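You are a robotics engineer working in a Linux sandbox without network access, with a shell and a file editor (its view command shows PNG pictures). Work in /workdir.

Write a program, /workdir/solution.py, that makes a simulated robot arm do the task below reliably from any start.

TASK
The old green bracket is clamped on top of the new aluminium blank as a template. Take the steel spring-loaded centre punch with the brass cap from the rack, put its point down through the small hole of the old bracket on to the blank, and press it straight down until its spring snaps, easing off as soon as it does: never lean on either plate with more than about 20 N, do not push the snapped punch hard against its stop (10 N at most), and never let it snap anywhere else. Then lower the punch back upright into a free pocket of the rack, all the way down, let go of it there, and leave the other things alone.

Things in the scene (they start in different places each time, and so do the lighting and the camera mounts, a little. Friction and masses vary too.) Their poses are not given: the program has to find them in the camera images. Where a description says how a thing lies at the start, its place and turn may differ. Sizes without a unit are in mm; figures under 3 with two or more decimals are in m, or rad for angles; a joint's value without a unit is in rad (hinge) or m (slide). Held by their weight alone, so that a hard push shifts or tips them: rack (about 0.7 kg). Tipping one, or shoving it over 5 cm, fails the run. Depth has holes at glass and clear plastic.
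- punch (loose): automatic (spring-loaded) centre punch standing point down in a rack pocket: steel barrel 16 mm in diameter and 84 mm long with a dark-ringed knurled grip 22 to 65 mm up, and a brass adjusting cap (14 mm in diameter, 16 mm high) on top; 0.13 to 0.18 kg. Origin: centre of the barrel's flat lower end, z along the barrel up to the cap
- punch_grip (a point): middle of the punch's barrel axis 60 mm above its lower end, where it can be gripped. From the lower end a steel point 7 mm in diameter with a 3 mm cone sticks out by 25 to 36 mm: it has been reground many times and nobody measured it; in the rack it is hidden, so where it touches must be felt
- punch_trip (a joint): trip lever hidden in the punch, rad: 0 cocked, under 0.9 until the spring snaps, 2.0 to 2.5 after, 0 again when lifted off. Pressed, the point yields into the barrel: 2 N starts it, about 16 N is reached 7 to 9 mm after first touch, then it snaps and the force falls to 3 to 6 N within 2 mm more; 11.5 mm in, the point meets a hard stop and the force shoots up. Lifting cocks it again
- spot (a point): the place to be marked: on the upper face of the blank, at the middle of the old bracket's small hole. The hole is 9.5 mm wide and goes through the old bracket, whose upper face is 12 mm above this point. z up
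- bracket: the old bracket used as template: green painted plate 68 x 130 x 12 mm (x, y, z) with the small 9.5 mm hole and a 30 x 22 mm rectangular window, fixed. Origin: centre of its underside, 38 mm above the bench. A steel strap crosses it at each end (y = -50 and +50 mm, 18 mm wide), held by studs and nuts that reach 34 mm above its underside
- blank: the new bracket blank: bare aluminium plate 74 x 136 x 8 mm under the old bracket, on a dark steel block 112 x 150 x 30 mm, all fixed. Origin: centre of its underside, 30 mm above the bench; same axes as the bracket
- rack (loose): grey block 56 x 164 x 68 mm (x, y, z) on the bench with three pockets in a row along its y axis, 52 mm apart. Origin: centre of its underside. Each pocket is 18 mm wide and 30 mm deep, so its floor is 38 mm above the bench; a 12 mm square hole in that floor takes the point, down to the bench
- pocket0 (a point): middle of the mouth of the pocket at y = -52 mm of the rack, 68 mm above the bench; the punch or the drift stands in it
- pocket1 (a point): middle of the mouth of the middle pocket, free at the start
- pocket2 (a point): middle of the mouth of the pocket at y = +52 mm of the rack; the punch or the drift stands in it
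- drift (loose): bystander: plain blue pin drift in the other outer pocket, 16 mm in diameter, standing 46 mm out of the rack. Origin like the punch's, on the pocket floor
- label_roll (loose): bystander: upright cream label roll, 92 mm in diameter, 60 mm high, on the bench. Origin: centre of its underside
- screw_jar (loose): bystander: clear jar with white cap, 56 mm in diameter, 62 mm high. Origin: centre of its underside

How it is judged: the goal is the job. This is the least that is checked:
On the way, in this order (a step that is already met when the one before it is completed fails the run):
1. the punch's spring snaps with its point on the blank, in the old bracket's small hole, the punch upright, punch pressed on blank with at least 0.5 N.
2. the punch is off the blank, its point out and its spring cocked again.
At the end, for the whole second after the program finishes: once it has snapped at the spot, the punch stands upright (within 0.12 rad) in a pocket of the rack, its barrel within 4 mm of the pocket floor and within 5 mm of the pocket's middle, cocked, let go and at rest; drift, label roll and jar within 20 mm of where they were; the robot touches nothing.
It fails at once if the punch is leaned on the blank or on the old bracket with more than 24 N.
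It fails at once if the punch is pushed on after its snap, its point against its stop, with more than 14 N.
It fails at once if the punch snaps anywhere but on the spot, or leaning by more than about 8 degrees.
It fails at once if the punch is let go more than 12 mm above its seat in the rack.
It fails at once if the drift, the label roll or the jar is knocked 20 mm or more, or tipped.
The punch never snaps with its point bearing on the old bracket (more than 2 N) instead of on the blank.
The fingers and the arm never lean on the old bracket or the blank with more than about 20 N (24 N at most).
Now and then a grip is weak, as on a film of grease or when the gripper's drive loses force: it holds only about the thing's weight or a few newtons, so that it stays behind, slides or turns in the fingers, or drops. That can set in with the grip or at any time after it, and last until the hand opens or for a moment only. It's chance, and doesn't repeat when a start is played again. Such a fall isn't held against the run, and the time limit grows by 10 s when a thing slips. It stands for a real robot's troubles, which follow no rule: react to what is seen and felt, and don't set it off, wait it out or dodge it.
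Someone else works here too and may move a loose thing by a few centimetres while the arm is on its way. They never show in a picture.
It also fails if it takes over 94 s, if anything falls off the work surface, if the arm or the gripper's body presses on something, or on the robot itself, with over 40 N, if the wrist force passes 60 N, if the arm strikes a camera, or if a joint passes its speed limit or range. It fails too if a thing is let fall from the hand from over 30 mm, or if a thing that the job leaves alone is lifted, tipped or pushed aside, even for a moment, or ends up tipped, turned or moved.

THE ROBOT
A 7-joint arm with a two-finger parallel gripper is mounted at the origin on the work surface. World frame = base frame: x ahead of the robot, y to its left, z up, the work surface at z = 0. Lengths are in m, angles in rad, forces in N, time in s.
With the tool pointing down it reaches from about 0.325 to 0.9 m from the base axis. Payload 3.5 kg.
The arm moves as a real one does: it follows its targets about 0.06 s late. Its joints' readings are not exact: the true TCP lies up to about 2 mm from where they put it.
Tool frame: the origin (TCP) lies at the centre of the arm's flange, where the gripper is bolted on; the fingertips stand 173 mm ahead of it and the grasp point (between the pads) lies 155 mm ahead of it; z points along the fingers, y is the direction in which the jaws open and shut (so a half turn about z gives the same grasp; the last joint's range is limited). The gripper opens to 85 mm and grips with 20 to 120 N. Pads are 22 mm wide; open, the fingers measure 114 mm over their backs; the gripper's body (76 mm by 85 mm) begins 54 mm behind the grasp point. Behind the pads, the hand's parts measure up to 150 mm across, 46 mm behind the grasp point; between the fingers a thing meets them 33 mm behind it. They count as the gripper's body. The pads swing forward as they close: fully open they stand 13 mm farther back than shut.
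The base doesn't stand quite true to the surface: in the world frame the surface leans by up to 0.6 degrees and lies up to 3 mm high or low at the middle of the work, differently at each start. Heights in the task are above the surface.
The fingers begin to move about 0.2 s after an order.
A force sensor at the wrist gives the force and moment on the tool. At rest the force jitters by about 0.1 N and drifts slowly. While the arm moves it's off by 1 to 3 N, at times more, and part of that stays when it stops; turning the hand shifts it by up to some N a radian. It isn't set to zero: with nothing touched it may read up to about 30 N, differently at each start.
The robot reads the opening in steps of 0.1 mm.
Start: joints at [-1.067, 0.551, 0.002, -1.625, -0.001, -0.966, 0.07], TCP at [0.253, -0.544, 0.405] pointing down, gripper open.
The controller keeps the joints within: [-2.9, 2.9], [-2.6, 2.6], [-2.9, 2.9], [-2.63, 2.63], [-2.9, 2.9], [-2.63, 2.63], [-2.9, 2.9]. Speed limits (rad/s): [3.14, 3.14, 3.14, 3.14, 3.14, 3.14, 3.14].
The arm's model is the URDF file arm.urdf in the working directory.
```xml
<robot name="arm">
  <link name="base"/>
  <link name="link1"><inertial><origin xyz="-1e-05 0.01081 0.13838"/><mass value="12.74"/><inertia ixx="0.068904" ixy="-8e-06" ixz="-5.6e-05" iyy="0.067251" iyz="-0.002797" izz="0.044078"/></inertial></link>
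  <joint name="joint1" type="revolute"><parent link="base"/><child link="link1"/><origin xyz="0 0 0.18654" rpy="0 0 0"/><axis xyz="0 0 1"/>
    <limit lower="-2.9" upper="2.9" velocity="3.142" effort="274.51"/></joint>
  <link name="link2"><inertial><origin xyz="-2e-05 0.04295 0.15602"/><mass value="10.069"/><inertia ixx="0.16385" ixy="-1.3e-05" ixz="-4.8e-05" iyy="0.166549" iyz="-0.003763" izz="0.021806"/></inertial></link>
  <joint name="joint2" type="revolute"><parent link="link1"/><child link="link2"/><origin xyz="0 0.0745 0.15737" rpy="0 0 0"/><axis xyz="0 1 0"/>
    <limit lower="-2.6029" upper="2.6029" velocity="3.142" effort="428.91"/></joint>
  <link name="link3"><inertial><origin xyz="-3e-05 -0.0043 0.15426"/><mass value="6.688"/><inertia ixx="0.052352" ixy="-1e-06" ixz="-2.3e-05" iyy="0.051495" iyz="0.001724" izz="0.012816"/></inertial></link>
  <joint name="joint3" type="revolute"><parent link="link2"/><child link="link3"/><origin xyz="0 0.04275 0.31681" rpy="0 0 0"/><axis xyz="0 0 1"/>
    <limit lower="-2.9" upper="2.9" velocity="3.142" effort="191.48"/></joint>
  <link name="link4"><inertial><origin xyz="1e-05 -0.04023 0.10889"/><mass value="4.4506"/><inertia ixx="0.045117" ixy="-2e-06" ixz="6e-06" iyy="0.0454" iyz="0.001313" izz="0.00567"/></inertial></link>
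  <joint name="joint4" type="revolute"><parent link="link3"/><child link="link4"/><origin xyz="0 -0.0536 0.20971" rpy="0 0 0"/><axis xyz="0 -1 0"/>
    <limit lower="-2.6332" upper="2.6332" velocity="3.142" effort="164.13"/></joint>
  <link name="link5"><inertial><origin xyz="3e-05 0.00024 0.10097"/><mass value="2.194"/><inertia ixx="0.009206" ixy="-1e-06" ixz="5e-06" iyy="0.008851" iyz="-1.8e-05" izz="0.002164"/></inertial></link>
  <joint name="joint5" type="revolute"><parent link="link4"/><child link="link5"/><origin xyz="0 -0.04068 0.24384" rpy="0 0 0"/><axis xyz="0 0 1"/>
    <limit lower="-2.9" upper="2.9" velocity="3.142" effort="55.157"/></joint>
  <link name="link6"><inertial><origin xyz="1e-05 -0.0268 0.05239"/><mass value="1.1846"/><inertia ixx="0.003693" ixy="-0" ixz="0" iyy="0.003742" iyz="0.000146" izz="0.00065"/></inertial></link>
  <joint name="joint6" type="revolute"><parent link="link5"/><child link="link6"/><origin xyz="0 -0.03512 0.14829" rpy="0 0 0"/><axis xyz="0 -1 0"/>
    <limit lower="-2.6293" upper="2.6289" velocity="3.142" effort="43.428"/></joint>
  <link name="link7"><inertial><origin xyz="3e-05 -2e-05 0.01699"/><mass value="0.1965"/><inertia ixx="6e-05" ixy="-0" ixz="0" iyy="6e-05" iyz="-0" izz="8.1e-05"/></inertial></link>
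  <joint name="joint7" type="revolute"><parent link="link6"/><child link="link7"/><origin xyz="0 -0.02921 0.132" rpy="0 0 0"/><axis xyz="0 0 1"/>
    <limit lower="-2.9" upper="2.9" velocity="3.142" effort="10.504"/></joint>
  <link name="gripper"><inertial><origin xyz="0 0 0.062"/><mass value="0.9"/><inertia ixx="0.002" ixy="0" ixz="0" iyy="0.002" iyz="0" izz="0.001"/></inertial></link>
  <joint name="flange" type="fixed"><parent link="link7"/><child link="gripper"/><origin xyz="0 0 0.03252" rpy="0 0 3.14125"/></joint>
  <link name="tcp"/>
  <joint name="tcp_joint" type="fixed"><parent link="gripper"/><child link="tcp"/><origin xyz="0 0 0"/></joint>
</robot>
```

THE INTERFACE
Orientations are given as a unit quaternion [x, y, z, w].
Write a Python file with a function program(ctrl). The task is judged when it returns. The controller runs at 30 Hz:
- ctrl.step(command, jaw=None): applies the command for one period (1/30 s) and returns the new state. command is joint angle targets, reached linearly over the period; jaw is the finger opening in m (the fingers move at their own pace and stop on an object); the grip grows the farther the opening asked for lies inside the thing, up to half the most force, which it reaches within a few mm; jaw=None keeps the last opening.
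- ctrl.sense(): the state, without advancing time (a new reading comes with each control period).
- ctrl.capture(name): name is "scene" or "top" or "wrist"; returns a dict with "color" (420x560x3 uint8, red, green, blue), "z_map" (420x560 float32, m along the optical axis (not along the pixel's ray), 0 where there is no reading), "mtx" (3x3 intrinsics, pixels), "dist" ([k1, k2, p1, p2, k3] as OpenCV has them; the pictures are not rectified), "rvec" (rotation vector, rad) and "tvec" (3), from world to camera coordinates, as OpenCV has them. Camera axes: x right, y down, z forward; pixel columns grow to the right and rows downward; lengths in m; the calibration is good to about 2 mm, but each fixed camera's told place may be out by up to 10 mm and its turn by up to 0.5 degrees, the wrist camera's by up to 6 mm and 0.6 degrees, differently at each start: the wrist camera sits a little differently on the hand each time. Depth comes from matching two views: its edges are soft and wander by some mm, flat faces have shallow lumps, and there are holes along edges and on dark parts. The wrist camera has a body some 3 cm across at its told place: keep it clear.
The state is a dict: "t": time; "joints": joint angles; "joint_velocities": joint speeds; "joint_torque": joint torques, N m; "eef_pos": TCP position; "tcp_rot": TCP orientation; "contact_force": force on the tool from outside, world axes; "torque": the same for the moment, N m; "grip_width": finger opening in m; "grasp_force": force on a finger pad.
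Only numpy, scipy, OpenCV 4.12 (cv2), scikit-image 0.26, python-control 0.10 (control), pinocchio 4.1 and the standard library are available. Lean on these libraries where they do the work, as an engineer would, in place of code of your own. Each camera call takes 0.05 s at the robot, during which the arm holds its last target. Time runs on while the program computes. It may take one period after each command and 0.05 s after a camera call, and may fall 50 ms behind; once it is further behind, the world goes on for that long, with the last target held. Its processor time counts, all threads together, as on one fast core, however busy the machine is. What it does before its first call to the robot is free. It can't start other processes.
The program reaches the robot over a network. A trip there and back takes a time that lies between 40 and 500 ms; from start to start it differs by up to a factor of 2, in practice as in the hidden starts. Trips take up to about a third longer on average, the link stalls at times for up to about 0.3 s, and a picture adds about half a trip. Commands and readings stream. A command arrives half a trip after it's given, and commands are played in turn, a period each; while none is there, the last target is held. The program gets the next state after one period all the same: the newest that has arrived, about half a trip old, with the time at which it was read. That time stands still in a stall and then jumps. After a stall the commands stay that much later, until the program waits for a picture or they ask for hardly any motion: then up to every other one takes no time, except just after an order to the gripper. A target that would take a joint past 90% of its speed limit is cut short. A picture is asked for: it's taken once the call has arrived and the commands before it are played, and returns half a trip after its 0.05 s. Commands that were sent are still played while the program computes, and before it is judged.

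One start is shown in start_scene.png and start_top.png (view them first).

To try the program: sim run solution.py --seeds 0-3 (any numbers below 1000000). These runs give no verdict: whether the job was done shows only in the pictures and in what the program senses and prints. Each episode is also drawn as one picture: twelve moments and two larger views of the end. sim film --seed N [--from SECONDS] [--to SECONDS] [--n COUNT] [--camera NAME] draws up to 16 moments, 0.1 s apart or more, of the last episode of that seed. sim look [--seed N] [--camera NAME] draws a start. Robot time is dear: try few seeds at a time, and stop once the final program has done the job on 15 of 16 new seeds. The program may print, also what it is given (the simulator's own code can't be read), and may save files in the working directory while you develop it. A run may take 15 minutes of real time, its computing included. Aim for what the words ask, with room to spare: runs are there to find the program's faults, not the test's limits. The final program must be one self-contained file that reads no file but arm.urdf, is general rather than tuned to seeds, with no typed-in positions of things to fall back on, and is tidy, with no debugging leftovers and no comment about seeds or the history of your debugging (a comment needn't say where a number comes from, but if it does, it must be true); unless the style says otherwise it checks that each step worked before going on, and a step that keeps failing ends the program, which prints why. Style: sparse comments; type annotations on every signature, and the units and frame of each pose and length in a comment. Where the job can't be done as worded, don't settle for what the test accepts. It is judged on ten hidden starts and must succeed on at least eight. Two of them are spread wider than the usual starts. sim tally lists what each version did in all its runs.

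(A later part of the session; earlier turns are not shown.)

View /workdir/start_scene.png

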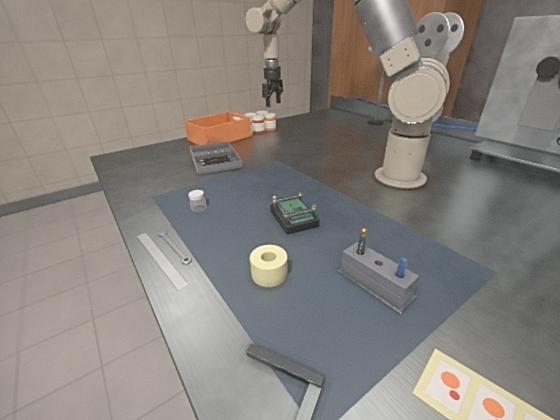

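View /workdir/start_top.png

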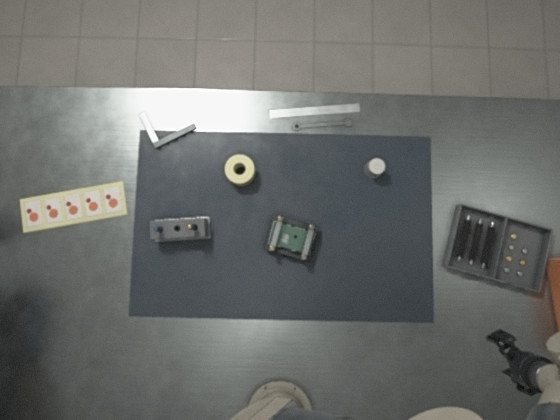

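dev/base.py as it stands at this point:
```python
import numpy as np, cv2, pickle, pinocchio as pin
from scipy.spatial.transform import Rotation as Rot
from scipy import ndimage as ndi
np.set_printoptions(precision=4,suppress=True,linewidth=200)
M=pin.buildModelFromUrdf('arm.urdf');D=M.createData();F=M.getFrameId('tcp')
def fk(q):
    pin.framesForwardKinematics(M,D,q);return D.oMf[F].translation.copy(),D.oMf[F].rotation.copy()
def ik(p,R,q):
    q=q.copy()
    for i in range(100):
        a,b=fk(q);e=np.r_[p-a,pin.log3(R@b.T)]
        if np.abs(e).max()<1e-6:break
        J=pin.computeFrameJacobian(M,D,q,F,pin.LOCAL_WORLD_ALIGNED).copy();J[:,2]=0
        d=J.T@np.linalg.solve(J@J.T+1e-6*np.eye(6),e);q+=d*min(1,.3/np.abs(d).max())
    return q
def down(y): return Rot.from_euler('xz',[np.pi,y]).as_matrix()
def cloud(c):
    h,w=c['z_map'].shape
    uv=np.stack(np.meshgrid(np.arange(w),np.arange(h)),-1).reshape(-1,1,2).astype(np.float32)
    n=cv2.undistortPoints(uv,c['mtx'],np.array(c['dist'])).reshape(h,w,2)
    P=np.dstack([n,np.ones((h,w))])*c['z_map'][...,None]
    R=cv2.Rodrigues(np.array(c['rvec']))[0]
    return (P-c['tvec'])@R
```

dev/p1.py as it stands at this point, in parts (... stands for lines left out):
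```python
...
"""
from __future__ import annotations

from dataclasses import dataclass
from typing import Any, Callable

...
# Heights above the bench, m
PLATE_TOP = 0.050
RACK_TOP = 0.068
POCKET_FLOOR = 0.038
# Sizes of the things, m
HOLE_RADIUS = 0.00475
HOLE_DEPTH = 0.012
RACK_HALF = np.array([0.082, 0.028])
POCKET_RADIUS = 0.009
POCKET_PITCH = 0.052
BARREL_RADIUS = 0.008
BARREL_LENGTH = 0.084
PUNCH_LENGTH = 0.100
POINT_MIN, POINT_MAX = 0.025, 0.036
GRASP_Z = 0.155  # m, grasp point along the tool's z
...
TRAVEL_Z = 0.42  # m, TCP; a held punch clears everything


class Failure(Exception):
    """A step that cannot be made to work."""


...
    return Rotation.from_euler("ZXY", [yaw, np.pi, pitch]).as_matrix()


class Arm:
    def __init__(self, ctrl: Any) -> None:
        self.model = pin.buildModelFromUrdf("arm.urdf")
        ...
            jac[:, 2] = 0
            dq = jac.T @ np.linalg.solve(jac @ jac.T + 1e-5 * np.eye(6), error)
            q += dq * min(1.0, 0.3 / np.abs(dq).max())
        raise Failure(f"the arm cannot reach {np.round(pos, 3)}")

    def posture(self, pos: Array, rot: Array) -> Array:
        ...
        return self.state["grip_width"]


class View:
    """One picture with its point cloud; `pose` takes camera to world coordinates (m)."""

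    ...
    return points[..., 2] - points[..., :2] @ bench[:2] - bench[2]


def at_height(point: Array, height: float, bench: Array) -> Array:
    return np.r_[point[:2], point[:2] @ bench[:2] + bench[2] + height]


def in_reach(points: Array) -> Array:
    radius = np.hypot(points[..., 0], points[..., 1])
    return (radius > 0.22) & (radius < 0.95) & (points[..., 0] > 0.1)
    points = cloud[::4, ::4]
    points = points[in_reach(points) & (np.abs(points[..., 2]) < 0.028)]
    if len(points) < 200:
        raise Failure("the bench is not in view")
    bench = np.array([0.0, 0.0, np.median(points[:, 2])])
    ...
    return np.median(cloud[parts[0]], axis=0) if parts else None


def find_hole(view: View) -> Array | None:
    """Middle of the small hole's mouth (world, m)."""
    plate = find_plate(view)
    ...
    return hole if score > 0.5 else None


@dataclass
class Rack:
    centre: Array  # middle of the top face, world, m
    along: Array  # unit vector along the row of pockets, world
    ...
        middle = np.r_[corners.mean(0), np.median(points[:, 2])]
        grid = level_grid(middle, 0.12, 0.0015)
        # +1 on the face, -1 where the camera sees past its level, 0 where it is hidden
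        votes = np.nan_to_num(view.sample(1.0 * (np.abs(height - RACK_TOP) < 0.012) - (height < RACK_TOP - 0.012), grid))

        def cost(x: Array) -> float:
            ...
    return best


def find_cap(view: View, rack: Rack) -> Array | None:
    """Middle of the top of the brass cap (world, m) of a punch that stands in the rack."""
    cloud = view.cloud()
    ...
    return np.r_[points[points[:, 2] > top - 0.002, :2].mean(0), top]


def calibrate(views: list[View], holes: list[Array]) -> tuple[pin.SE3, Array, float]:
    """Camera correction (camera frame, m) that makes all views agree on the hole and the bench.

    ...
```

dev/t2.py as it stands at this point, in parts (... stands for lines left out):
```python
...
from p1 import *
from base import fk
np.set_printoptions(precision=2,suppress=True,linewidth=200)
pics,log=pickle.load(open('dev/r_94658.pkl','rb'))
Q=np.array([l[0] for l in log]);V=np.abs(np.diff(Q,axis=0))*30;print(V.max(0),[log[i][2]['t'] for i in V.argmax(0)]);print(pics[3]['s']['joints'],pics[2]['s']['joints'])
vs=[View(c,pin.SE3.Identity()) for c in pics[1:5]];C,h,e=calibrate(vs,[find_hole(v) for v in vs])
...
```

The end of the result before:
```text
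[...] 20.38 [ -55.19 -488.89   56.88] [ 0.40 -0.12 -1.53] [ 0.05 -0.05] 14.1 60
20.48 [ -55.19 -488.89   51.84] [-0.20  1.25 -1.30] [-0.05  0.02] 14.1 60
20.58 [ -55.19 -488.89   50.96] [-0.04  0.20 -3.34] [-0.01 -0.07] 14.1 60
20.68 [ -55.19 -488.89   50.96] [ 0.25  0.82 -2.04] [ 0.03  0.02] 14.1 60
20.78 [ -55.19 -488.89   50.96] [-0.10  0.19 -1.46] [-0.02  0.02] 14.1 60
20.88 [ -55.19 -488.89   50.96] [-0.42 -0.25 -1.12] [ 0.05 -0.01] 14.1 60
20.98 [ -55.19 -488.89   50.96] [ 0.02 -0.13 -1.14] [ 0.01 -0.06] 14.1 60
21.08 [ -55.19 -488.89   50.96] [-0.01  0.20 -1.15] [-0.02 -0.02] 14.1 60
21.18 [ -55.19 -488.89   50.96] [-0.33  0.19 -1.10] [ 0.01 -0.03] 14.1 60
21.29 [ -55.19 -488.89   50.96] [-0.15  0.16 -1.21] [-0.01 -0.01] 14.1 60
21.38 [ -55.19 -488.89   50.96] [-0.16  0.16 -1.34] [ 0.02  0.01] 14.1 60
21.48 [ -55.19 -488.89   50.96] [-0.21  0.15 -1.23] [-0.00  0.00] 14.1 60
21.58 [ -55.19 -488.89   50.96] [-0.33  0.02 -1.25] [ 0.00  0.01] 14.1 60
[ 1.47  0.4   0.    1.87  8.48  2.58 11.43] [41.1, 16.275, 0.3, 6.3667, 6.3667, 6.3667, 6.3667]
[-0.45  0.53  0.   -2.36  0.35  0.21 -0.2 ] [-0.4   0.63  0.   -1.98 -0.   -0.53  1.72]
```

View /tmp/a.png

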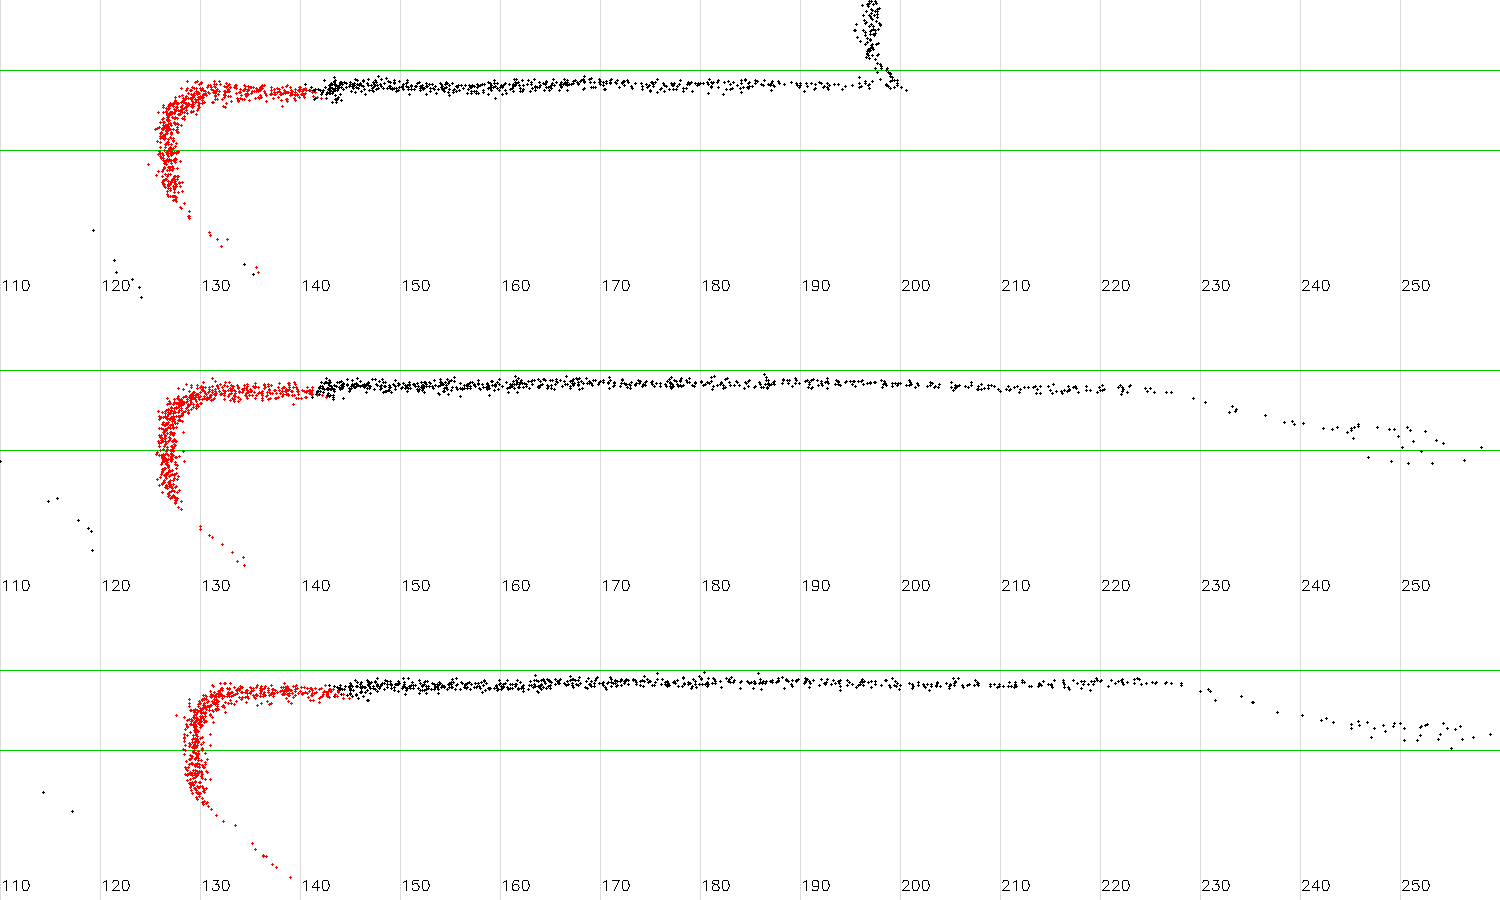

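```bash
cd /workdir; python - <<'E'
s=open('dev/p1.py').read()
a=s.index('class Arm:');b=s.index('class View:')
arm='''class Arm:
    """Motion and touch. A wrench is force (N) then moment (N m), in world axes."""

    def __init__(self, ctrl: Any) -> None:
        self.model = pin.buildModelFromUrdf("arm.urdf")
        self.data = self.model.createData()
        self.frame = self.model.getFrameId("tcp")
        self.ctrl = ctrl
        self.state = ctrl.sense()
        self.q = np.array(self.state["joints"])
        self.pose = self.fk(self.q)  # commanded TCP pose, world, m
        self.last_held = self.pos  # TCP when something was last in the jaws, world, m
        self.lag = 0.8  # s from a command to its reading; pictures tighten this bound
        self.stale = 0  # periods since the last new reading
        self.wrenches: deque[Array] = deque([np.r_[self.state["contact_force"], self.state["torque"]]], 3)

    @property
    def pos(self) -> Array:
        return self.pose.translation.copy()

    @property
    def rot(self) -> Array:
        return self.pose.rotation.copy()

    @property
    def actual(self) -> pin.SE3:
        """TCP pose as read (world, m)."""
        return self.fk(np.array(self.state["joints"]))

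    @property
    def holding(self) -> bool:
        return 0.009 < self.state["grip_width"] < 0.021

    def fk(self, q: Array) -> pin.SE3:
        pin.framesForwardKinematics(self.model, self.data, q)
        return self.data.oMf[self.frame].copy()

    def ik(self, pos: Array, rot: Array, seed: Array) -> Array:
        """Joints near seed for a TCP pose (world, m)."""
        q = seed.copy()
        for _ in range(80):
            now = self.fk(q)
            error = np.r_[pos - now.translation, pin.log3(rot @ now.rotation.T)]
            if np.abs(error).max() < 1e-6:
                if np.all(np.abs(q) < self.model.upperPositionLimit - 0.03):
                    return q
                break
            jac = pin.computeFrameJacobian(self.model, self.data, q, self.frame, pin.LOCAL_WORLD_ALIGNED)
            dq = jac.T @ np.linalg.solve(jac @ jac.T + 1e-5 * np.eye(6), error)
            q += dq * min(1.0, 0.15 / np.abs(dq).max())
        raise Setback(f"the arm cannot reach {np.round(pos, 3)}")

    def posture(self, pos: Array, rot: Array) -> Array:
        """Elbow-up joints for a TCP pose (world, m), wherever the arm is now."""
        turn = bearing(pos)
        return self.ik(pos, rot, np.array([turn, 0.55, 0.0, -1.6, 0.0, -1.0, wrap(turn - yaw_of(rot))]))

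    def step(self, q: Array, jaw: float | None = None) -> None:
        parts = int(np.abs(q - self.q).max() / (JOINT_SPEED * DT)) + 1
        for target in np.linspace(self.q, q, parts + 1)[1:]:
            before, self.state = self.state["t"], self.ctrl.step(target, jaw)
            self.stale = 0 if self.state["t"] > before else self.stale + 1
            if not self.stale:
                self.wrenches.append(np.r_[self.state["contact_force"], self.state["torque"]])
        self.q, self.pose = q, self.fk(q)
        if self.holding and self.state["grasp_force"] > 0:
            self.last_held = np.array(self.state["eef_pos"])

    def capture(self, name: str) -> dict[str, Any]:
        before = self.ctrl.sense()["t"]
        shot = self.ctrl.capture(name)
        self.state = self.ctrl.sense()
        self.lag = min(self.lag, max(0.18, self.state["t"] - before + 0.05))
        return shot

    def hold(self, seconds: float, jaw: float | None = None) -> None:
        until = self.state["t"] + seconds
        self.step(self.q, jaw)
        while self.state["t"] < until:
            self.step(self.q)

    def move(self, pos: Array, rot: Array | None = None, speed: float = 0.35) -> None:
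        """Straight TCP move to pos (world, m) at a mean speed of at most `speed` m/s."""
        q0, p0 = self.q, self.pos
        q1 = self.ik(pos, self.rot, q0) if rot is None else self.posture(pos, rot)
        distance = np.linalg.norm(pos - p0)
        turn = np.abs(q1 - q0).max()
        seconds = max(0.25, distance / speed, 2.2 * distance ** (1 / 3), turn / 1.25, 1.1 * np.sqrt(turn))
        for u in np.linspace(0, 1, round(seconds / DT) + 1)[1:]:
            s = u**3 * (10 - 15 * u + 6 * u * u)
            blend = q0 + s * (q1 - q0)
            self.step(self.ik(p0 + s * (pos - p0), self.fk(blend).rotation, blend))

    def rise_to(self, z: float) -> None:
        """Lift the TCP to at least z (world, m)."""
        if z > self.pos[2] + 0.001:
            self.move(np.r_[self.pos[:2], z])

    def settle(self, tolerance: float = 0.0005) -> None:
        """Wait until the TCP reads within `tolerance` m of its target."""
        calm = 0
        for _ in range(round((0.7 + self.lag) / DT)):
            self.step(self.q)
            calm = calm + 1 if np.linalg.norm(self.state["eef_pos"] - self.pos) < tolerance else 0
            if calm == 3:
                return

    def mean_wrench(self, count: int = 6) -> Array:
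        samples = []
        while len(samples) < count:
            self.step(self.q)
            if not self.stale:
                samples.append(self.wrenches[-1])
        return np.mean(samples, axis=0)

    def creep(self, offset: Array, speed: float, zero: Array, stop: Callable[[Array], bool], give: bool = False) -> bool:
        """Move by offset (world, m) at `speed` m/s until stop(wrench - zero); True if it stopped.

        The target waits for late readings. With `give`, it yields to level forces.
        """
        start, rot, length, direction = self.pos, self.rot, np.linalg.norm(offset), unit(offset)
        speed *= min(1.0, 0.25 / self.lag)
        done, waited = 0.0, 0.0
        for _ in range(round((3 * length / speed + 3) / DT)):
            wrench = np.median(self.wrenches, axis=0) - zero
            if stop(wrench):
                return True
            if waited >= self.lag:
                return False
            if self.stale < 2:
                waited += DT * (done >= length)
                lead = 0.0006 + 1.2 * speed * self.lag + np.linalg.norm(wrench[:3]) * ARM_GIVE
                reached = (self.state["eef_pos"] - start) @ direction
                done = min(length, np.clip(reached + lead, done, done + speed * DT))
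                side = np.linalg.norm(wrench[:2])
                if give and side > 1.0:
                    start[:2] += wrench[:2] / side * min(side - 1.0, 3.0) * 0.0007 * DT
            self.step(self.ik(start + done * direction, rot, self.q))
        raise Setback("the arm does not follow its targets")

    def lower(self, z: float, speed: float, zero: Array, force: float) -> Array | None:
        """Lower the TCP to z (world, m); if `force` N stops it first, return the wrench felt."""
        while self.pos[2] > z + 1e-5:
            if not self.creep((z - self.pos[2]) * UP, speed, zero, lambda w: w[2] > force, give=True):
                break
            self.hold(self.lag)
            wrench = self.mean_wrench(4) - zero
            if wrench[2] > 0.6 * force:
                return wrench
        return None

    def centre_by_feel(self, tip: Array, play: float, speed: float) -> bool:
        """Centre the held point, now at tip (world, m), between walls at most `play` m away."""
        lever = tip - self.pos
        self.settle()
        zero = self.mean_wrench()
        across = unit(self.rot[:, 1] * [1, 1, 0])
        for axis in (np.cross(UP, across), across):
            middle, walls = self.pos, []
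            for way in (axis, -axis):
                # At this lever the moment shows a side force more clearly than the force does
                gauge = np.cross(way, lever) / (lever @ lever)
                if self.creep(play * way, speed, zero, lambda w: w[3:] @ gauge > 0.7):
                    walls.append((self.state["eef_pos"] - middle) @ axis)
                self.move(middle + (np.mean(walls) * axis if len(walls) == 2 else 0))
                self.hold(self.lag)
            if len(walls) < 2:
                return False
        return True

    def set_jaws(self, opening: float) -> None:
        """Order an opening (m) and wait until the fingers stop."""
        self.hold(0.25 + self.lag, opening)
        width, since = self.state["grip_width"], self.state["t"]
        for _ in range(60):
            self.step(self.q)
            if abs(self.state["grip_width"] - width) > 0.0003:
                width, since = self.state["grip_width"], self.state["t"]
            if abs(width - opening) < 0.001 or self.state["t"] - since > 0.2:
                return


'''
s=s[:a]+arm+s[b:]
s=s.replace('from dataclasses','from collections import deque\nfrom dataclasses')
s=s.replace('''class Failure(Exception):
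    """A step that cannot be made to work."""''','''class Setback(Exception):
    """A step that did not work this time."""''').replace('raise Failure','raise Setback')
a=s.index('GRASP_Z =');b=s.index('class Setback')
s=s[:a]+'''# The hand, m
GRASP_Z = 0.155  # grasp point along the tool's z
FINGERTIP_Z = 0.173
GRIP_BELOW_CAP = 0.028  # leaves the cap just clear of the palm
JAW_OPEN, JAW_NARROW, JAW_SHUT = 0.06, 0.036, 0.0
# The arm
JOINT_SPEED = 2.5  # rad/s
ARM_GIVE = 0.00025  # m/N, generous bound
TRIES = 6


'''+s[b:]
s=s.replace('POCKET_FLOOR = 0.038\n','CARRY_HEIGHT = 0.126  # of the lowest part moved; clears the drift\n').replace('POCKET_PITCH = 0.052\n','POCKET_PITCH = 0.052\nPOCKET_DEPTH = 0.030\n').replace('BARREL_LENGTH = 0.084\nPUNCH_LENGTH = 0.100','CAP_RADIUS, CAP_LENGTH = 0.007, 0.016\nPUNCH_LENGTH = 0.100  # cap and barrel')
a=s.index('def down(');b=s.index('class Arm:')
s=s[:a]+'''def heading(yaw: float) -> Array:
    return np.array([np.cos(yaw), np.sin(yaw), 0.0])


def yaw_of(rot: Array) -> float:
    """Bearing of the tool's x axis, were the tool pitched to point down."""
    return bearing(rot[:, 1]) + np.pi / 2


def down(yaw: float) -> Array:
    """Tool pointing down with its x axis, the camera's side, at yaw."""
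    return Rotation.from_euler("ZX", [yaw, np.pi]).as_matrix()


def easy_yaw(yaw: float, place: Array) -> float:
    """The nearest yaw that keeps the last joint well inside its range at place (world, m)."""
    return bearing(place) + float(np.clip(wrap(yaw - bearing(place)), -2.3, 2.3))


def turn_onto(a: Array, b: Array) -> Array:
    """Least rotation that takes direction a to direction b."""
    return pin.Quaternion.FromTwoVectors(a, b).matrix()


'''+s[b:]
a=s.index('def at_height');b=s.index('def in_reach');s=s[:a]+s[b:]
s=s.replace("1.0 * (np.abs(height - RACK_TOP) < 0.012) - (height < RACK_TOP - 0.012)","1.0 * face - (height < RACK_TOP - 0.005)")
a=s.index('def find_cap');b=s.index('def calibrate')
s=s[:a]+'''@dataclass
class Punch:
    """In the world frame, or in the tool frame while it is held."""

    top: Array  # middle of the cap's top, m
    axis: Array  # unit vector from the cap to the point

    def at(self, distance: float) -> Array:
        """Place on the axis `distance` m from the cap's top."""
        return self.top + distance * self.axis

    def seen_from(self, pose: pin.SE3) -> Punch:
        return Punch(pose.actInv(self.top), pose.rotation.T @ self.axis)


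def solid(view: View) -> Array:
    """Pixels whose depth is not smeared across an edge."""
    depth = view.local[..., 2]
    far = ndimage.maximum_filter(np.nan_to_num(depth, nan=0.0), 3)
    near = ndimage.minimum_filter(np.nan_to_num(depth, nan=9.0), 3)
    return far - near < 0.07 * depth


def guess_punch(points: Array, cap: Array) -> Punch | None:
    """The free-standing rod among points that starts at the cap's middle (world, m)."""
    near = points[np.linalg.norm(points - cap, axis=1) < 0.09] - cap
    cells = np.round(near / 0.003).astype(int) @ [1, 100, 10000]
    near = near[np.unique(cells, return_index=True)[1]].astype(np.float32)
    z = np.linspace(-1, 0.5, 2400)
    spiral = np.arange(len(z)) * np.pi * (3 - np.sqrt(5))
    ways = np.c_[np.sqrt(1 - z * z) * np.cos(spiral), np.sqrt(1 - z * z) * np.sin(spiral), z]
    along = ways.astype(np.float32) @ near.T
    square = (near**2).sum(1)
    way, point = np.nonzero(along > np.sqrt(np.maximum(square - 0.019**2, 0.01**2)))
    along = along[way, point]
    radius = np.sqrt(np.maximum(square[point] - along**2, 0))
    beside = (radius > 0.014) & (near[point, 2] > along * z[way] - 0.003)
    slot = way * 9 + (along / 0.01).astype(int).clip(0, 8)
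    core, clutter = (np.bincount(slot, w, len(z) * 9).reshape(-1, 9) for w in (radius < 0.0105, beside))
    score = np.sqrt(np.maximum(core - 2 * clutter, 0)).sum(1)
    best = np.argmax(score)
    return Punch(cap - CAP_LENGTH / 2 * ways[best], ways[best]) if score[best] > 12 else None


def fit_punch(points: Array, guess: Punch, eye: Array) -> Punch | None:
    """Fit cap and barrel to points seen from eye (all in one frame, m)."""
    sides = np.linalg.svd(guess.axis[None])[2][1:]
    points = points[np.linalg.norm(np.cross(points - guess.top, guess.axis), axis=1) < 0.02]

    def shape(x: Array) -> Punch:
        return Punch(guess.top + x[:3], unit(guess.axis + x[3:] @ sides / PUNCH_LENGTH))

    def gaps(x: Array, chosen: Array) -> Array:
        punch, bevel = shape(x), 0.002
        along = (chosen - punch.top) @ punch.axis
        radius = np.linalg.norm(np.cross(chosen - punch.top, punch.axis), axis=1)
        out = radius + bevel - np.interp(along - CAP_LENGTH, [-0.002, 0.002], [CAP_RADIUS, BARREL_RADIUS])
        over = bevel - along
        return np.hypot(np.maximum(out, 0), np.maximum(over, 0)) + np.minimum(np.maximum(out, over), 0) - bevel

    x = np.zeros(5)
    for tolerance, strip in ((0.006, 0.007), (0.003, 0.006), (0.0015, 0.0055)):
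        punch = shape(x)
        flank = np.abs((points - punch.top) @ unit(np.cross(punch.axis, eye - punch.top)))
        on_body = (points - punch.top) @ punch.axis < PUNCH_LENGTH - 0.008
        chosen = points[(np.abs(gaps(x, points)) < tolerance) & (flank < strip) & on_body]
        if len(chosen) < 80:
            return None
        chosen = chosen[:: len(chosen) // 1500 + 1]
        x = optimize.least_squares(gaps, x, args=(chosen,), loss="soft_l1", f_scale=0.0004, x_scale=0.001, max_nfev=15).x
    punch = shape(x)
    spans = np.histogram((chosen - punch.top) @ punch.axis, np.arange(0, 0.1, 0.01))[0]
    return punch if (spans >= 5).sum() >= 5 and np.median(np.abs(gaps(x, chosen))) < 0.0007 else None


def brass_parts(view: View, cloud: Array, allowed: Array) -> list[Array]:
    """Middles (world, m) of the brass things about as large as the cap."""
    middles = []
    for part in blobs(view.brass() & ndimage.binary_closing(allowed), 25)[:12]:
        points = cloud[part & allowed]
        surface = np.median(points, axis=0)
        if 0.004 < np.percentile(np.linalg.norm(points - surface, axis=1), 90) < 0.016:
            middles.append(surface + 0.006 * unit(surface - view.pose.translation))
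    return middles


def find_punch(view: View, allowed: Array, decoys: list[Array]) -> Punch | None:
    """The punch (world, m) among the allowed pixels; decoys are other brass things (world, m)."""
    cloud, allowed = view.cloud(), allowed & solid(view)
    points = cloud[allowed]
    for cap in brass_parts(view, cloud, allowed):
        if all(np.linalg.norm(cap - decoy) > 0.011 for decoy in decoys):
            guess = guess_punch(points, cap)
            punch = guess and fit_punch(points, guess, view.pose.translation)
            if punch:
                return punch
    return None


def hand_hits(pose: pin.SE3, opening: float, points: Array) -> bool:
    """Whether the hand, coming along its z to pose with its jaws at `opening`, meets points (world, m)."""
    x, y, z = ((points - pose.translation) @ pose.rotation).T
    pads = (abs(x) < 0.014) & (abs(y) > 0.012) & (abs(y) < opening / 2 + 0.012) & (z < FINGERTIP_Z + 0.002)
    links = (abs(x) < 0.022) & (abs(y) > 0.012) & (abs(y) < opening / 2 + 0.035) & (z < 0.142)
    knuckles = (abs(x) < 0.025) & (abs(y) < 0.078) & (z < 0.116)
    body = (abs(x) < 0.047) & (abs(y) < 0.047) & (z < 0.106)
    camera = (np.hypot(x - 0.07, y - 0.02) < 0.035) & (z < 0.065)
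    return np.count_nonzero(pads | links | knuckles | body | camera) > 8


'''+s[b:]
s+='''

class Job:
    def __init__(self, ctrl: Any) -> None:
        self.arm = Arm(ctrl)
        self.correction = pin.SE3.Identity()  # of the wrist camera's told pose, camera frame, m
        self.eye = np.zeros(3)  # wrist camera, tool frame, m
        self.hole: Array | None = None  # middle of the small hole's mouth, world, m
        self.nuts: list[Array] = []  # world, m
        self.rack: Rack | None = None
        self.home = 1  # the punch's pocket, in pitches along rack.along
        self.grip: Punch | None = None  # the held punch, tool frame, m
        self.strayed = False
        self.marked = False

    @property
    def carry_z(self) -> float:
        """World z (m) above which nothing is in the way."""
        return self.rack.centre[2] - RACK_TOP + CARRY_HEIGHT

    def look(self, camera: str = "wrist") -> View:
        if camera != "wrist":
            return View(self.arm.capture(camera), pin.SE3.Identity())
        self.arm.settle()
        return View(self.arm.capture(camera), self.correction)

    def look_down_on(self, place: Array, z: float, rot: Array) -> View:
        """Wrist picture from straight above place, with the TCP at z (world, m)."""
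        self.arm.move(np.r_[(place - rot @ self.eye)[:2], z], rot)
        return self.look()

    def in_tool(self, view: View) -> Array:
        """The picture's points in the tool frame (m)."""
        tool = self.arm.actual
        return (view.cloud() - tool.translation) @ tool.rotation

    def rack_yaw(self) -> float:
        """Tool yaw at the punch's pocket that puts the camera over the rack."""
        return easy_yaw(bearing(-(self.home or 1) * self.rack.along), self.rack.pocket(self.home))

    def update_rack(self, view: View) -> bool:
        rack = find_rack(view)
        if rack and self.rack and rack.along @ self.rack.along < 0:
            rack.along = -rack.along
        self.rack = rack or self.rack
        return rack is not None

    def survey(self) -> Array:
        """Find the rack roughly, and return the old bracket's rough place (world, m)."""
        plate = None
        for camera in ("top", "scene"):
            view = self.look(camera)
            plate = find_plate(view) if plate is None else plate
            if self.rack is None and self.update_rack(view):
                cloud = view.cloud()
                around = {i: np.linalg.norm((cloud - self.rack.pocket(i))[..., :2], axis=-1) < 0.02 for i in (-1, 1)}
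                self.home = max(around, key=lambda i: cloud[around[i], 2].max(initial=0))
            if plate is not None and self.rack:
                return plate
        raise Setback("the fixed cameras do not show both the old bracket and the rack")

    def measure_hole(self) -> None:
        """Locate the hole and true up the wrist camera from views at several turns of the hand."""
        arm, plate = self.arm, self.survey()
        outward = bearing(plate)
        swing = np.copysign(1.5, wrap(self.rack_yaw() - bearing(self.rack.centre)))
        arm.move(plate + 0.26 * UP, down(outward - swing))
        views = [self.look()]
        holes = [find_hole(views[0])]
        self.eye = arm.actual.actInv(views[0].pose.translation)
        slant = pin.exp3(0.4 * heading(outward + np.pi / 2))
        last = down(outward + swing)
        for rot, distance in ((down(outward - swing), 0.2), (last, 0.2), (slant @ last, 0.23)):
            views.append(self.look_down_on(holes[0], holes[0][2] + distance - (rot @ self.eye)[2], rot))
            holes.append(find_hole(views[-1]))
        correction, hole, miss = calibrate(views, holes)
        if miss > 0.0012:
            raise Setback("the views of the hole disagree")
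        self.correction, self.hole = correction, hole
        for view in views[:2]:
            view.pose = view.pose * correction
            cloud = view.cloud()
            self.nuts += brass_parts(view, cloud, solid(view) & (np.linalg.norm(cloud - hole, axis=-1) < 0.11))

    def rise(self) -> None:
        """Lift the fingers, and the punch if it is held, clear of everything."""
        lowest = self.grip.at(PUNCH_LENGTH + POINT_MAX) if self.grip else (FINGERTIP_Z + 0.035) * UP
        self.arm.rise_to(self.carry_z - (self.arm.rot @ lowest)[2])

    def loose_punch(self, view: View) -> Punch | None:
        cloud = view.cloud()
        allowed = (self.in_tool(view)[..., 2] > FINGERTIP_Z + 0.003) & (heights(cloud, fit_bench(cloud)) > 0.005)
        return find_punch(view, allowed, self.nuts)

    def pocket_of(self, punch: Punch) -> int | None:
        """The pocket in which a punch (world, m) is seated, if any."""
        for index in (-1, 0, 1):
            off = punch.at(PUNCH_LENGTH - POCKET_DEPTH) - self.rack.pocket(index)
            if np.linalg.norm(off[:2]) < 0.007 and abs(off[2]) < 0.0035 and punch.axis[2] < -np.cos(0.12):
                return index
        return None

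    def search(self) -> Punch:
        """Look for the punch (world, m) in the rack, where it was last held, and around there."""
        arm, lost = self.arm, self.arm.last_held
        if not self.strayed:
            arm.move(self.rack.pocket(self.home) + 0.28 * UP, down(self.rack_yaw()))
            if punch := self.loose_punch(self.look()):
                return punch
        radius, angle = np.linalg.norm(lost[:2]), bearing(lost)
        around = [np.clip(radius + out, 0.4, 0.75) * heading(angle + turn) for out in (0.12, -0.12) for turn in (0.35, -0.35)]
        for place in ([lost] if self.strayed else []) + [self.rack.centre, self.hole] + around:
            arm.move(np.r_[place[:2], self.carry_z + 0.3], down(easy_yaw(yaw_of(arm.rot), place)))
            if punch := self.loose_punch(self.look()):
                return punch
        raise Setback("the punch is nowhere to be seen")

    def close_in(self, punch: Punch) -> tuple[Punch, View]:
        """Hover over the punch (world, m) until two looks agree on where it is."""
        arm = self.arm
        for _ in range(5):
            if punch.axis[2] < -0.8:
                rot = turn_onto(-UP, punch.axis) @ down(easy_yaw(yaw_of(arm.rot), punch.top))
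                arm.move(punch.at(-FINGERTIP_Z - 0.015), rot)
            else:
                middle = punch.at(PUNCH_LENGTH / 2)
                z = self.carry_z + FINGERTIP_Z + 0.01
                arm.move(np.r_[middle[:2], z], down(easy_yaw(bearing(punch.axis), middle)))
            view = self.look()
            before, punch = punch, self.loose_punch(view)
            if punch is None:
                raise Setback("the punch is no longer where it was seen")
            if np.linalg.norm(punch.top - before.top) < 0.004:
                return punch, view
        raise Setback("the punch keeps moving")

    def grasps(self, punch: Punch) -> Iterator[tuple[pin.SE3, float]]:
        """TCP poses (world, m) and jaw openings (m) for gripping the punch, the best first."""
        if punch.axis[2] < -0.8:
            rot = turn_onto(self.arm.rot[:, 2], punch.axis) @ self.arm.rot
            for opening in (JAW_OPEN, JAW_NARROW):
                yield pin.SE3(rot, punch.at(GRIP_BELOW_CAP - GRASP_Z)), opening
            return
        # A fallen punch is taken aslant, so that the opposite slant stands it up
        across = unit(np.cross(punch.axis, UP))
        for slant in (0.8, 0.95, 0.65):
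            forward = np.cos(slant) * punch.axis + np.sin(slant) * np.cross(punch.axis, across)
            rot = np.column_stack([np.cross(across, forward), across, forward])
            corner = np.array([-0.011, 0.0, FINGERTIP_Z])  # the pads' lowest edge, tool frame, m
            for distance in (0.042, 0.032, 0.024):
                yield pin.SE3(rot, punch.at(distance) - 0.0055 * UP - rot @ corner), JAW_NARROW

    def pick(self, punch: Punch, view: View) -> None:
        arm = self.arm
        things = view.cloud()[solid(view) & (self.in_tool(view)[..., 2] > FINGERTIP_Z + 0.005)]
        pose, opening = next((g for g in self.grasps(punch) if not hand_hits(*g, things)), (None, None))
        if pose is None:
            raise Setback("there is no room for the fingers around the punch")
        standing = punch.axis[2] < -0.8
        if abs(arm.state["grip_width"] - opening) > 0.003:
            arm.set_jaws(opening)
        if standing:
            arm.move(pose.translation, pose.rotation, speed=0.06)
            arm.settle()
        else:
            ready = pose.act(-0.04 * UP)
            arm.move(np.r_[ready[:2], max(ready[2], arm.pos[2] - 0.03)], pose.rotation)
            arm.move(ready)
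            arm.move(pose.translation + 0.005 * UP)
            arm.settle()
            if arm.lower(pose.translation[2], 0.006, arm.mean_wrench(), 4.0) is not None:
                arm.move(arm.actual.translation + 0.003 * UP)
        arm.set_jaws(JAW_SHUT)
        if not arm.holding or arm.state["grasp_force"] < 15:
            arm.set_jaws(opening)
            raise Setback("the fingers got no firm hold of the punch")
        self.grip = punch.seen_from(arm.actual)
        arm.move(arm.pos + (-0.045 * punch.axis if standing else 0.045 * UP), speed=0.05)
        self.rise()
        self.check_grip()

    def check_grip(self, view: View | None = None) -> float:
        """Measure the punch in the hand anew; return how far (m) its barrel's end has shifted."""
        for _ in range(3):
            view = view or self.look()
            if not self.arm.holding:
                raise Setback("the punch has slipped out of the fingers")
            tool, points = self.arm.actual, self.in_tool(view)
            between = (np.abs(points[..., 1]) < 0.0062) & (np.linalg.norm(points - GRASP_Z * UP, axis=-1) < 0.11)
            found = find_punch(view, between, self.nuts)
            grip = found.seen_from(tool) if found else fit_punch(points[between & solid(view)], self.grip, self.eye)
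            if grip:
                shift = np.linalg.norm(grip.at(PUNCH_LENGTH) - self.grip.at(PUNCH_LENGTH))
                self.grip = grip
                return float(shift)
            view = None
        raise Setback("the punch cannot be made out between the fingers")

    def upright_pose(self, end: Array, yaw: float) -> tuple[Array, Array]:
        """TCP position and rotation that stand the held punch with its barrel's end at `end` (world, m)."""
        rot = down(yaw) @ turn_onto(self.grip.axis, UP)
        return end - rot @ self.grip.at(PUNCH_LENGTH), rot

    def present(self, mouth: Array, yaw: float) -> View:
        """Stand the held punch just above a mouth (world, m), allowing for any slip on the way."""
        end = mouth + (POINT_MAX + 0.005) * UP
        self.arm.move(*self.upright_pose(np.r_[end[:2], max(end[2], self.barrel_end()[2])], yaw))
        self.check_grip()
        for _ in range(3):
            self.arm.move(*self.upright_pose(end, yaw))
            view = self.look()
            if self.check_grip(view) < 0.0008:
                break
        return view

    def barrel_end(self) -> Array:
        """Lower end of the held punch's barrel at the commanded pose (world, m)."""
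        return self.arm.pose.act(self.grip.at(PUNCH_LENGTH))

    def tcp_z(self, end_z: float) -> float:
        """TCP z that puts the held barrel's end at end_z (world, m)."""
        return self.arm.pos[2] + end_z - self.barrel_end()[2]

    def enter_hole(self) -> Array:
        """Bring the point to the blank inside the hole; return the wrench read with nothing touched."""
        arm, aim, face = self.arm, self.hole, self.hole[2]
        yaw = easy_yaw(yaw_of(arm.rot) - bearing(arm.pos) + bearing(aim), aim)
        self.rise()
        for attempt in range(4):
            self.present(aim, yaw)
            if not self.fit_to_press():
                raise Setback("the punch has slipped too far to press with")
            zero = arm.mean_wrench()
            deepest = self.tcp_z(face + 0.003)
            wrench = arm.lower(deepest, 0.01, zero, 2.2)
            if wrench is None:
                raise Setback("the point met nothing where the blank should be")
            touch = arm.actual.translation + max(0.0, wrench[2] - 2) / SPRING_RATE * UP
            arm.move(np.r_[arm.pos[:2], touch[2] + 0.0015])
            self.check_grip()
            # A long point on the blank and a short one on the bracket touch at about the same height
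            surely_in = touch[2] < self.tcp_z(face + POINT_MIN - 0.0045)
            rubbing = np.linalg.norm((arm.mean_wrench() - zero)[:2]) > 1.0
            if (surely_in and not rubbing) or arm.centre_by_feel(self.barrel_end() - POINT_MIN * UP, 0.004, 0.003):
                return zero
            pushed = np.r_[wrench[:2], 0]
            aim = aim + 0.0015 * unit(pushed) if np.linalg.norm(pushed) > 1 else self.hole + 0.002 * heading(2.1 * attempt)
            arm.rise_to(self.tcp_z(face + POINT_MAX + 0.005))
        raise Setback("the point does not find the hole")

    def stroke(self, zero: Array) -> bool:
        """Press until the force falls away; True if it fell as it does at the snap."""
        arm, peak = self.arm, 0.0

        def passed(wrench: Array, limit: float) -> bool:
            nonlocal peak
            peak = max(peak, wrench[2])
            return wrench[2] > limit or wrench[2] < peak - 5.5

        if not arm.creep(-0.02 * UP, 0.004, zero, lambda w: passed(w, 12.0)):
            return False
        arm.creep(-0.008 * UP, 0.0014, zero, lambda w: passed(w, PRESS_LIMIT))
        if not SNAP_LEAST < peak <= PRESS_LIMIT:
            return False
        return arm.creep(-0.0005 * UP, 0.0007, zero, lambda w: w[2] < SNAPPED_FORCE)

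    def mark(self) -> None:
        arm, zero = self.arm, self.enter_hole()
        start = arm.pos
        for _ in range(3):
            fell = self.stroke(zero)
            arm.move(start)
            # A slip in the fingers also makes the force fall
            self.marked = fell
            if self.check_grip() < 0.002 and fell:
                arm.move(start + (HOLE_DEPTH + 0.003) * UP)
                return
            self.marked = False
            if (arm.rot @ self.grip.axis)[2] > -np.cos(0.05):
                break
        raise Setback("the spring did not snap")

    def fit_to_press(self) -> bool:
        return self.grip.axis[2] > np.cos(0.2) and self.grip.top[2] < GRASP_Z - 0.01

    def sight_pocket(self) -> Array:
        """Middle of the mouth of the punch's pocket (world, m), seen from straight above."""
        for _ in range(4):
            before = self.rack.pocket(self.home)
            z = self.carry_z + max(self.grip.at(PUNCH_LENGTH + POINT_MAX)[2], FINGERTIP_Z)
            view = self.look_down_on(before, z, down(self.rack_yaw()))
            self.check_grip(view)
            if self.update_rack(view):
                guess = self.rack.pocket(self.home)
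                mouth, score = find_disc(view, view.color.mean(-1), guess, POCKET_RADIUS, 0.006)
                if np.linalg.norm(guess - before) < 0.015:
                    return mouth if score > 0.5 else guess
            elif not self.update_rack(self.look("scene")):
                self.update_rack(self.look("top"))
        raise Setback("the rack's pocket is not to be seen")

    def stow_yaw(self, mouth: Array) -> float:
        """Tool yaw at the pocket's mouth (world, m); a slanted hand leans away from the drift."""
        if self.grip.axis[2] > np.cos(0.3):
            return self.rack_yaw()
        costs = {}
        for yaw in np.linspace(-np.pi, np.pi, 16, endpoint=False):
            pos, rot = self.upright_pose(mouth, yaw)
            with suppress(Setback):
                q = self.arm.posture(pos, rot)
                if rot[:, 2] @ self.rack.along * self.home < 0.15 and np.abs(q).max() < 2.4:
                    costs[yaw] = np.abs(q - self.arm.q).max() + 3 * max(0.0, q[5] + 0.6)
        if not costs:
            raise Setback("the punch cannot be stood up over the rack")
        return min(costs, key=costs.get)

    def insert(self, mouth: Array) -> bool:
        """Lower the presented punch through a pocket's mouth (world, m); True once it is on the floor."""
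        arm = self.arm
        zero = arm.mean_wrench()
        # The barrel's end over the mouth (m) and the speed (m/s): slow where it may meet rim or floor
        legs = ((0.003, 0.018), (-0.002, 0.005), (0.002 - POCKET_DEPTH, 0.014), (-0.012 - POCKET_DEPTH, 0.003))
        for _ in range(3):
            if all(arm.lower(self.tcp_z(mouth[2] + level), speed, zero, 3.5) is None for level, speed in legs):
                self.check_grip()
                continue
            arm.move(np.r_[arm.pos[:2], arm.actual.translation[2] + 0.0002])
            self.check_grip()
            if self.barrel_end()[2] < mouth[2] - POCKET_DEPTH + 0.003:
                return True
            arm.rise_to(max(arm.pos[2] + 0.004, self.tcp_z(mouth[2] + 0.012)))
            if self.barrel_end()[2] > mouth[2] + 0.02 or not arm.centre_by_feel(mouth, 0.011, 0.006):
                break
        return False

    def stow(self) -> None:
        arm = self.arm
        self.rise()
        mouth = self.sight_pocket()
        before = self.rack
        view = self.present(mouth, self.stow_yaw(mouth))
        upright = self.grip.axis[2] > np.cos(0.3)
        if upright and self.update_rack(view):
            if np.linalg.norm(self.rack.pocket(self.home) - before.pocket(self.home)) > 0.004:
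                raise Setback("the rack has moved")
        if not self.insert(mouth):
            raise Setback("the punch does not go down into its pocket")
        arm.set_jaws(JAW_OPEN if upright else JAW_NARROW)
        if arm.holding:
            raise Setback("the fingers did not open")
        self.grip, self.strayed = None, False
        arm.move(arm.pose.act(-0.06 * UP), speed=0.07)

    def advance(self, regrip: bool) -> bool:
        """Go on from wherever the job stands; True once it is seen to be done."""
        arm = self.arm
        if self.hole is None:
            self.measure_hole()
        if self.grip and not arm.holding:
            self.grip, self.strayed = None, True
        if self.grip is None:
            regrip = False
            self.rise()
            arm.step(arm.q, JAW_OPEN)
            punch, view = self.close_in(self.search())
            pocket = self.pocket_of(punch) if self.update_rack(view) else None
            if pocket is not None:
                if self.marked:
                    return True
                self.home = pocket
            self.pick(punch, view)
        if not (self.marked or regrip) and self.fit_to_press():
            self.mark()
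        self.stow()
        return False


def program(ctrl: Any) -> None:
    cv2.setNumThreads(1)
    job, trouble = Job(ctrl), None
    for _ in range(TRIES):
        try:
            if job.advance(regrip=trouble is not None):
                print("Done: the blank is marked and the punch stands in the rack.")
                return
            trouble = None
        except Setback as setback:
            trouble = setback
            print(f"At {job.arm.state['t']:.1f} s: {setback}.")
    print(f"Giving up: {trouble or 'the punch was not seen standing in the rack'}.")
'''
s=s.replace("TRIES = 6\n","""TRIES = 8
# The punch's spring, N
SPRING_RATE = 1800.0  # per m
SNAP_LEAST = 13.5  # a fall from less than this is no snap
SNAPPED_FORCE = 7.5
PRESS_LIMIT = 19.5
""")
a=s.index('def find_hole');b=s.index('@dataclass\nclass Rack')
s=s[:a]+'''def find_hole(view: View) -> Array:
    """Middle of the small hole's mouth (world, m)."""
    plate = find_plate(view)
    if plate is not None:
        hole, score = find_disc(view, view.greenness(), plate, HOLE_RADIUS, 0.05)
        if score > 0.5:
            return hole
    raise Setback("the old bracket's small hole is not to be seen")


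'''+s[b:]
open('solution.py','w').write(s)
E
cat > dev/t3.py <<'E'
import sys,glob,pickle,time;sys.path.insert(0,'dev');sys.path.insert(0,'.')
from solution import *
from base import fk
np.set_printoptions(precision=2,suppress=True,linewidth=200)
pics,log=pickle.load(open('dev/r_94658.pkl','rb'))
vs=[View(c,pin.SE3.Identity()) for c in pics[1:5]];C,h,e=calibrate(vs,[find_hole(v) for v in vs])
for i in range(1,16):
    c=pics[i];v=View(c,C);p,R=fk(c['s']['joints']);W=v.cloud();P=(W-p)@R;t=time.process_time()
    if 7<=i<=14: m=(abs(P[...,1])<.0062)&(np.linalg.norm(P-GRASP_Z*UP,axis=-1)<.11)
    else: m=(P[...,2]>.176)&(heights(W,fit_bench(W))>.005)
    u=find_punch(v,m,[]);t=time.process_time()-t
    if u: g=u.seen_from(pin.SE3(R,p));print(i,round(t,2),u.top*1e3,u.at(.07)*1e3,g.top*1e3,g.at(.13)*1e3)
    else: print(i,t)
    r=find_rack(v)
    if r: print('    rack',r.centre*1e3,r.pocket(int(np.sign(r.along[1])))*1e3)
E
OMP_NUM_THREADS=1 python dev/t3.py
```

```text
1 0.14 [ 426.62 -339.77   60.86] [ 361.36 -314.46   61.79] [ 36.41 -45.2  250.15] [ 58.55  82.89 248.39]
2 0.12 [ 332.89 -303.73   61.46] [ 397.21 -331.34   61.83] [120.93  68.16 204.55] [103.37 -60.64 203.88]
3 0.2 [ 430.16 -339.08   53.89] [ 375.2  -295.73   52.8 ] [ 26.72  48.38 245.13] [-91.01  41.11 190.48]
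4 0.12 [ 373.39 -207.86   62.44] [ 437.73 -235.43   62.52] [110.21 -49.39 203.44] [145.81  75.64 203.31]
5 0.07914011900000006
    rack [433.49 154.65  66.71] [455.54 201.74  66.71]
6 0.08117297400000023
    rack [434.14 154.86  66.75] [456.33 201.89  66.75]
7 0.08 [453.89 202.65 136.54] [468.7  191.41  69.05] [ -3.21   0.6  127.57] [ 30.54   7.68 252.92]
    rack [433.96 154.55  66.83] [456.16 201.57  66.83]
8 0.08 [454.09 202.96 136.49] [469.73 192.81  69.02] [ -3.21   0.24 127.42] [ 31.07   4.79 252.73]
    rack [434.07 154.84  66.8 ] [456.18 201.9   66.8 ]
9 0.07 [455.32 201.71 283.01] [455.73 202.35 213.01] [ -1.44   0.57 126.97] [ -1.25  -0.86 256.96]
    rack [433.34 154.09  66.69] [455.17 201.29  66.69]
10 0.07 [ 400.31 -287.01  185.38] [ 400.76 -286.69  115.38] [ -1.43   0.34 129.68] [ -1.    -0.58 259.67]
11 0.07 [ 399.95 -286.71  169.08] [ 400.32 -286.68   99.09] [ -1.59   0.27 129.82] [ -0.99  -0.09 259.82]
12 0.07 [ 400.29 -286.7   269.92] [ 400.61 -286.53  199.92] [ -1.46   0.18 129.68] [ -0.97  -0.35 259.68]
13 0.08 [401.73 249.67 270.5 ] [402.22 249.93 200.5 ] [ -1.58   0.31 129.53] [ -0.92  -0.48 259.53]
    rack [433.05 154.6   66.82] [454.89 201.79  66.82]
14 0.07 [455.52 201.92 209.37] [456.01 202.25 139.37] [ -1.43   0.38 129.64] [ -0.92  -0.53 259.64]
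    rack [433.52 154.52  66.73] [455.26 201.76  66.73]
15 0.08014682200000012
    rack [433.52 154.5   66.73] [455.32 201.71  66.73]
```

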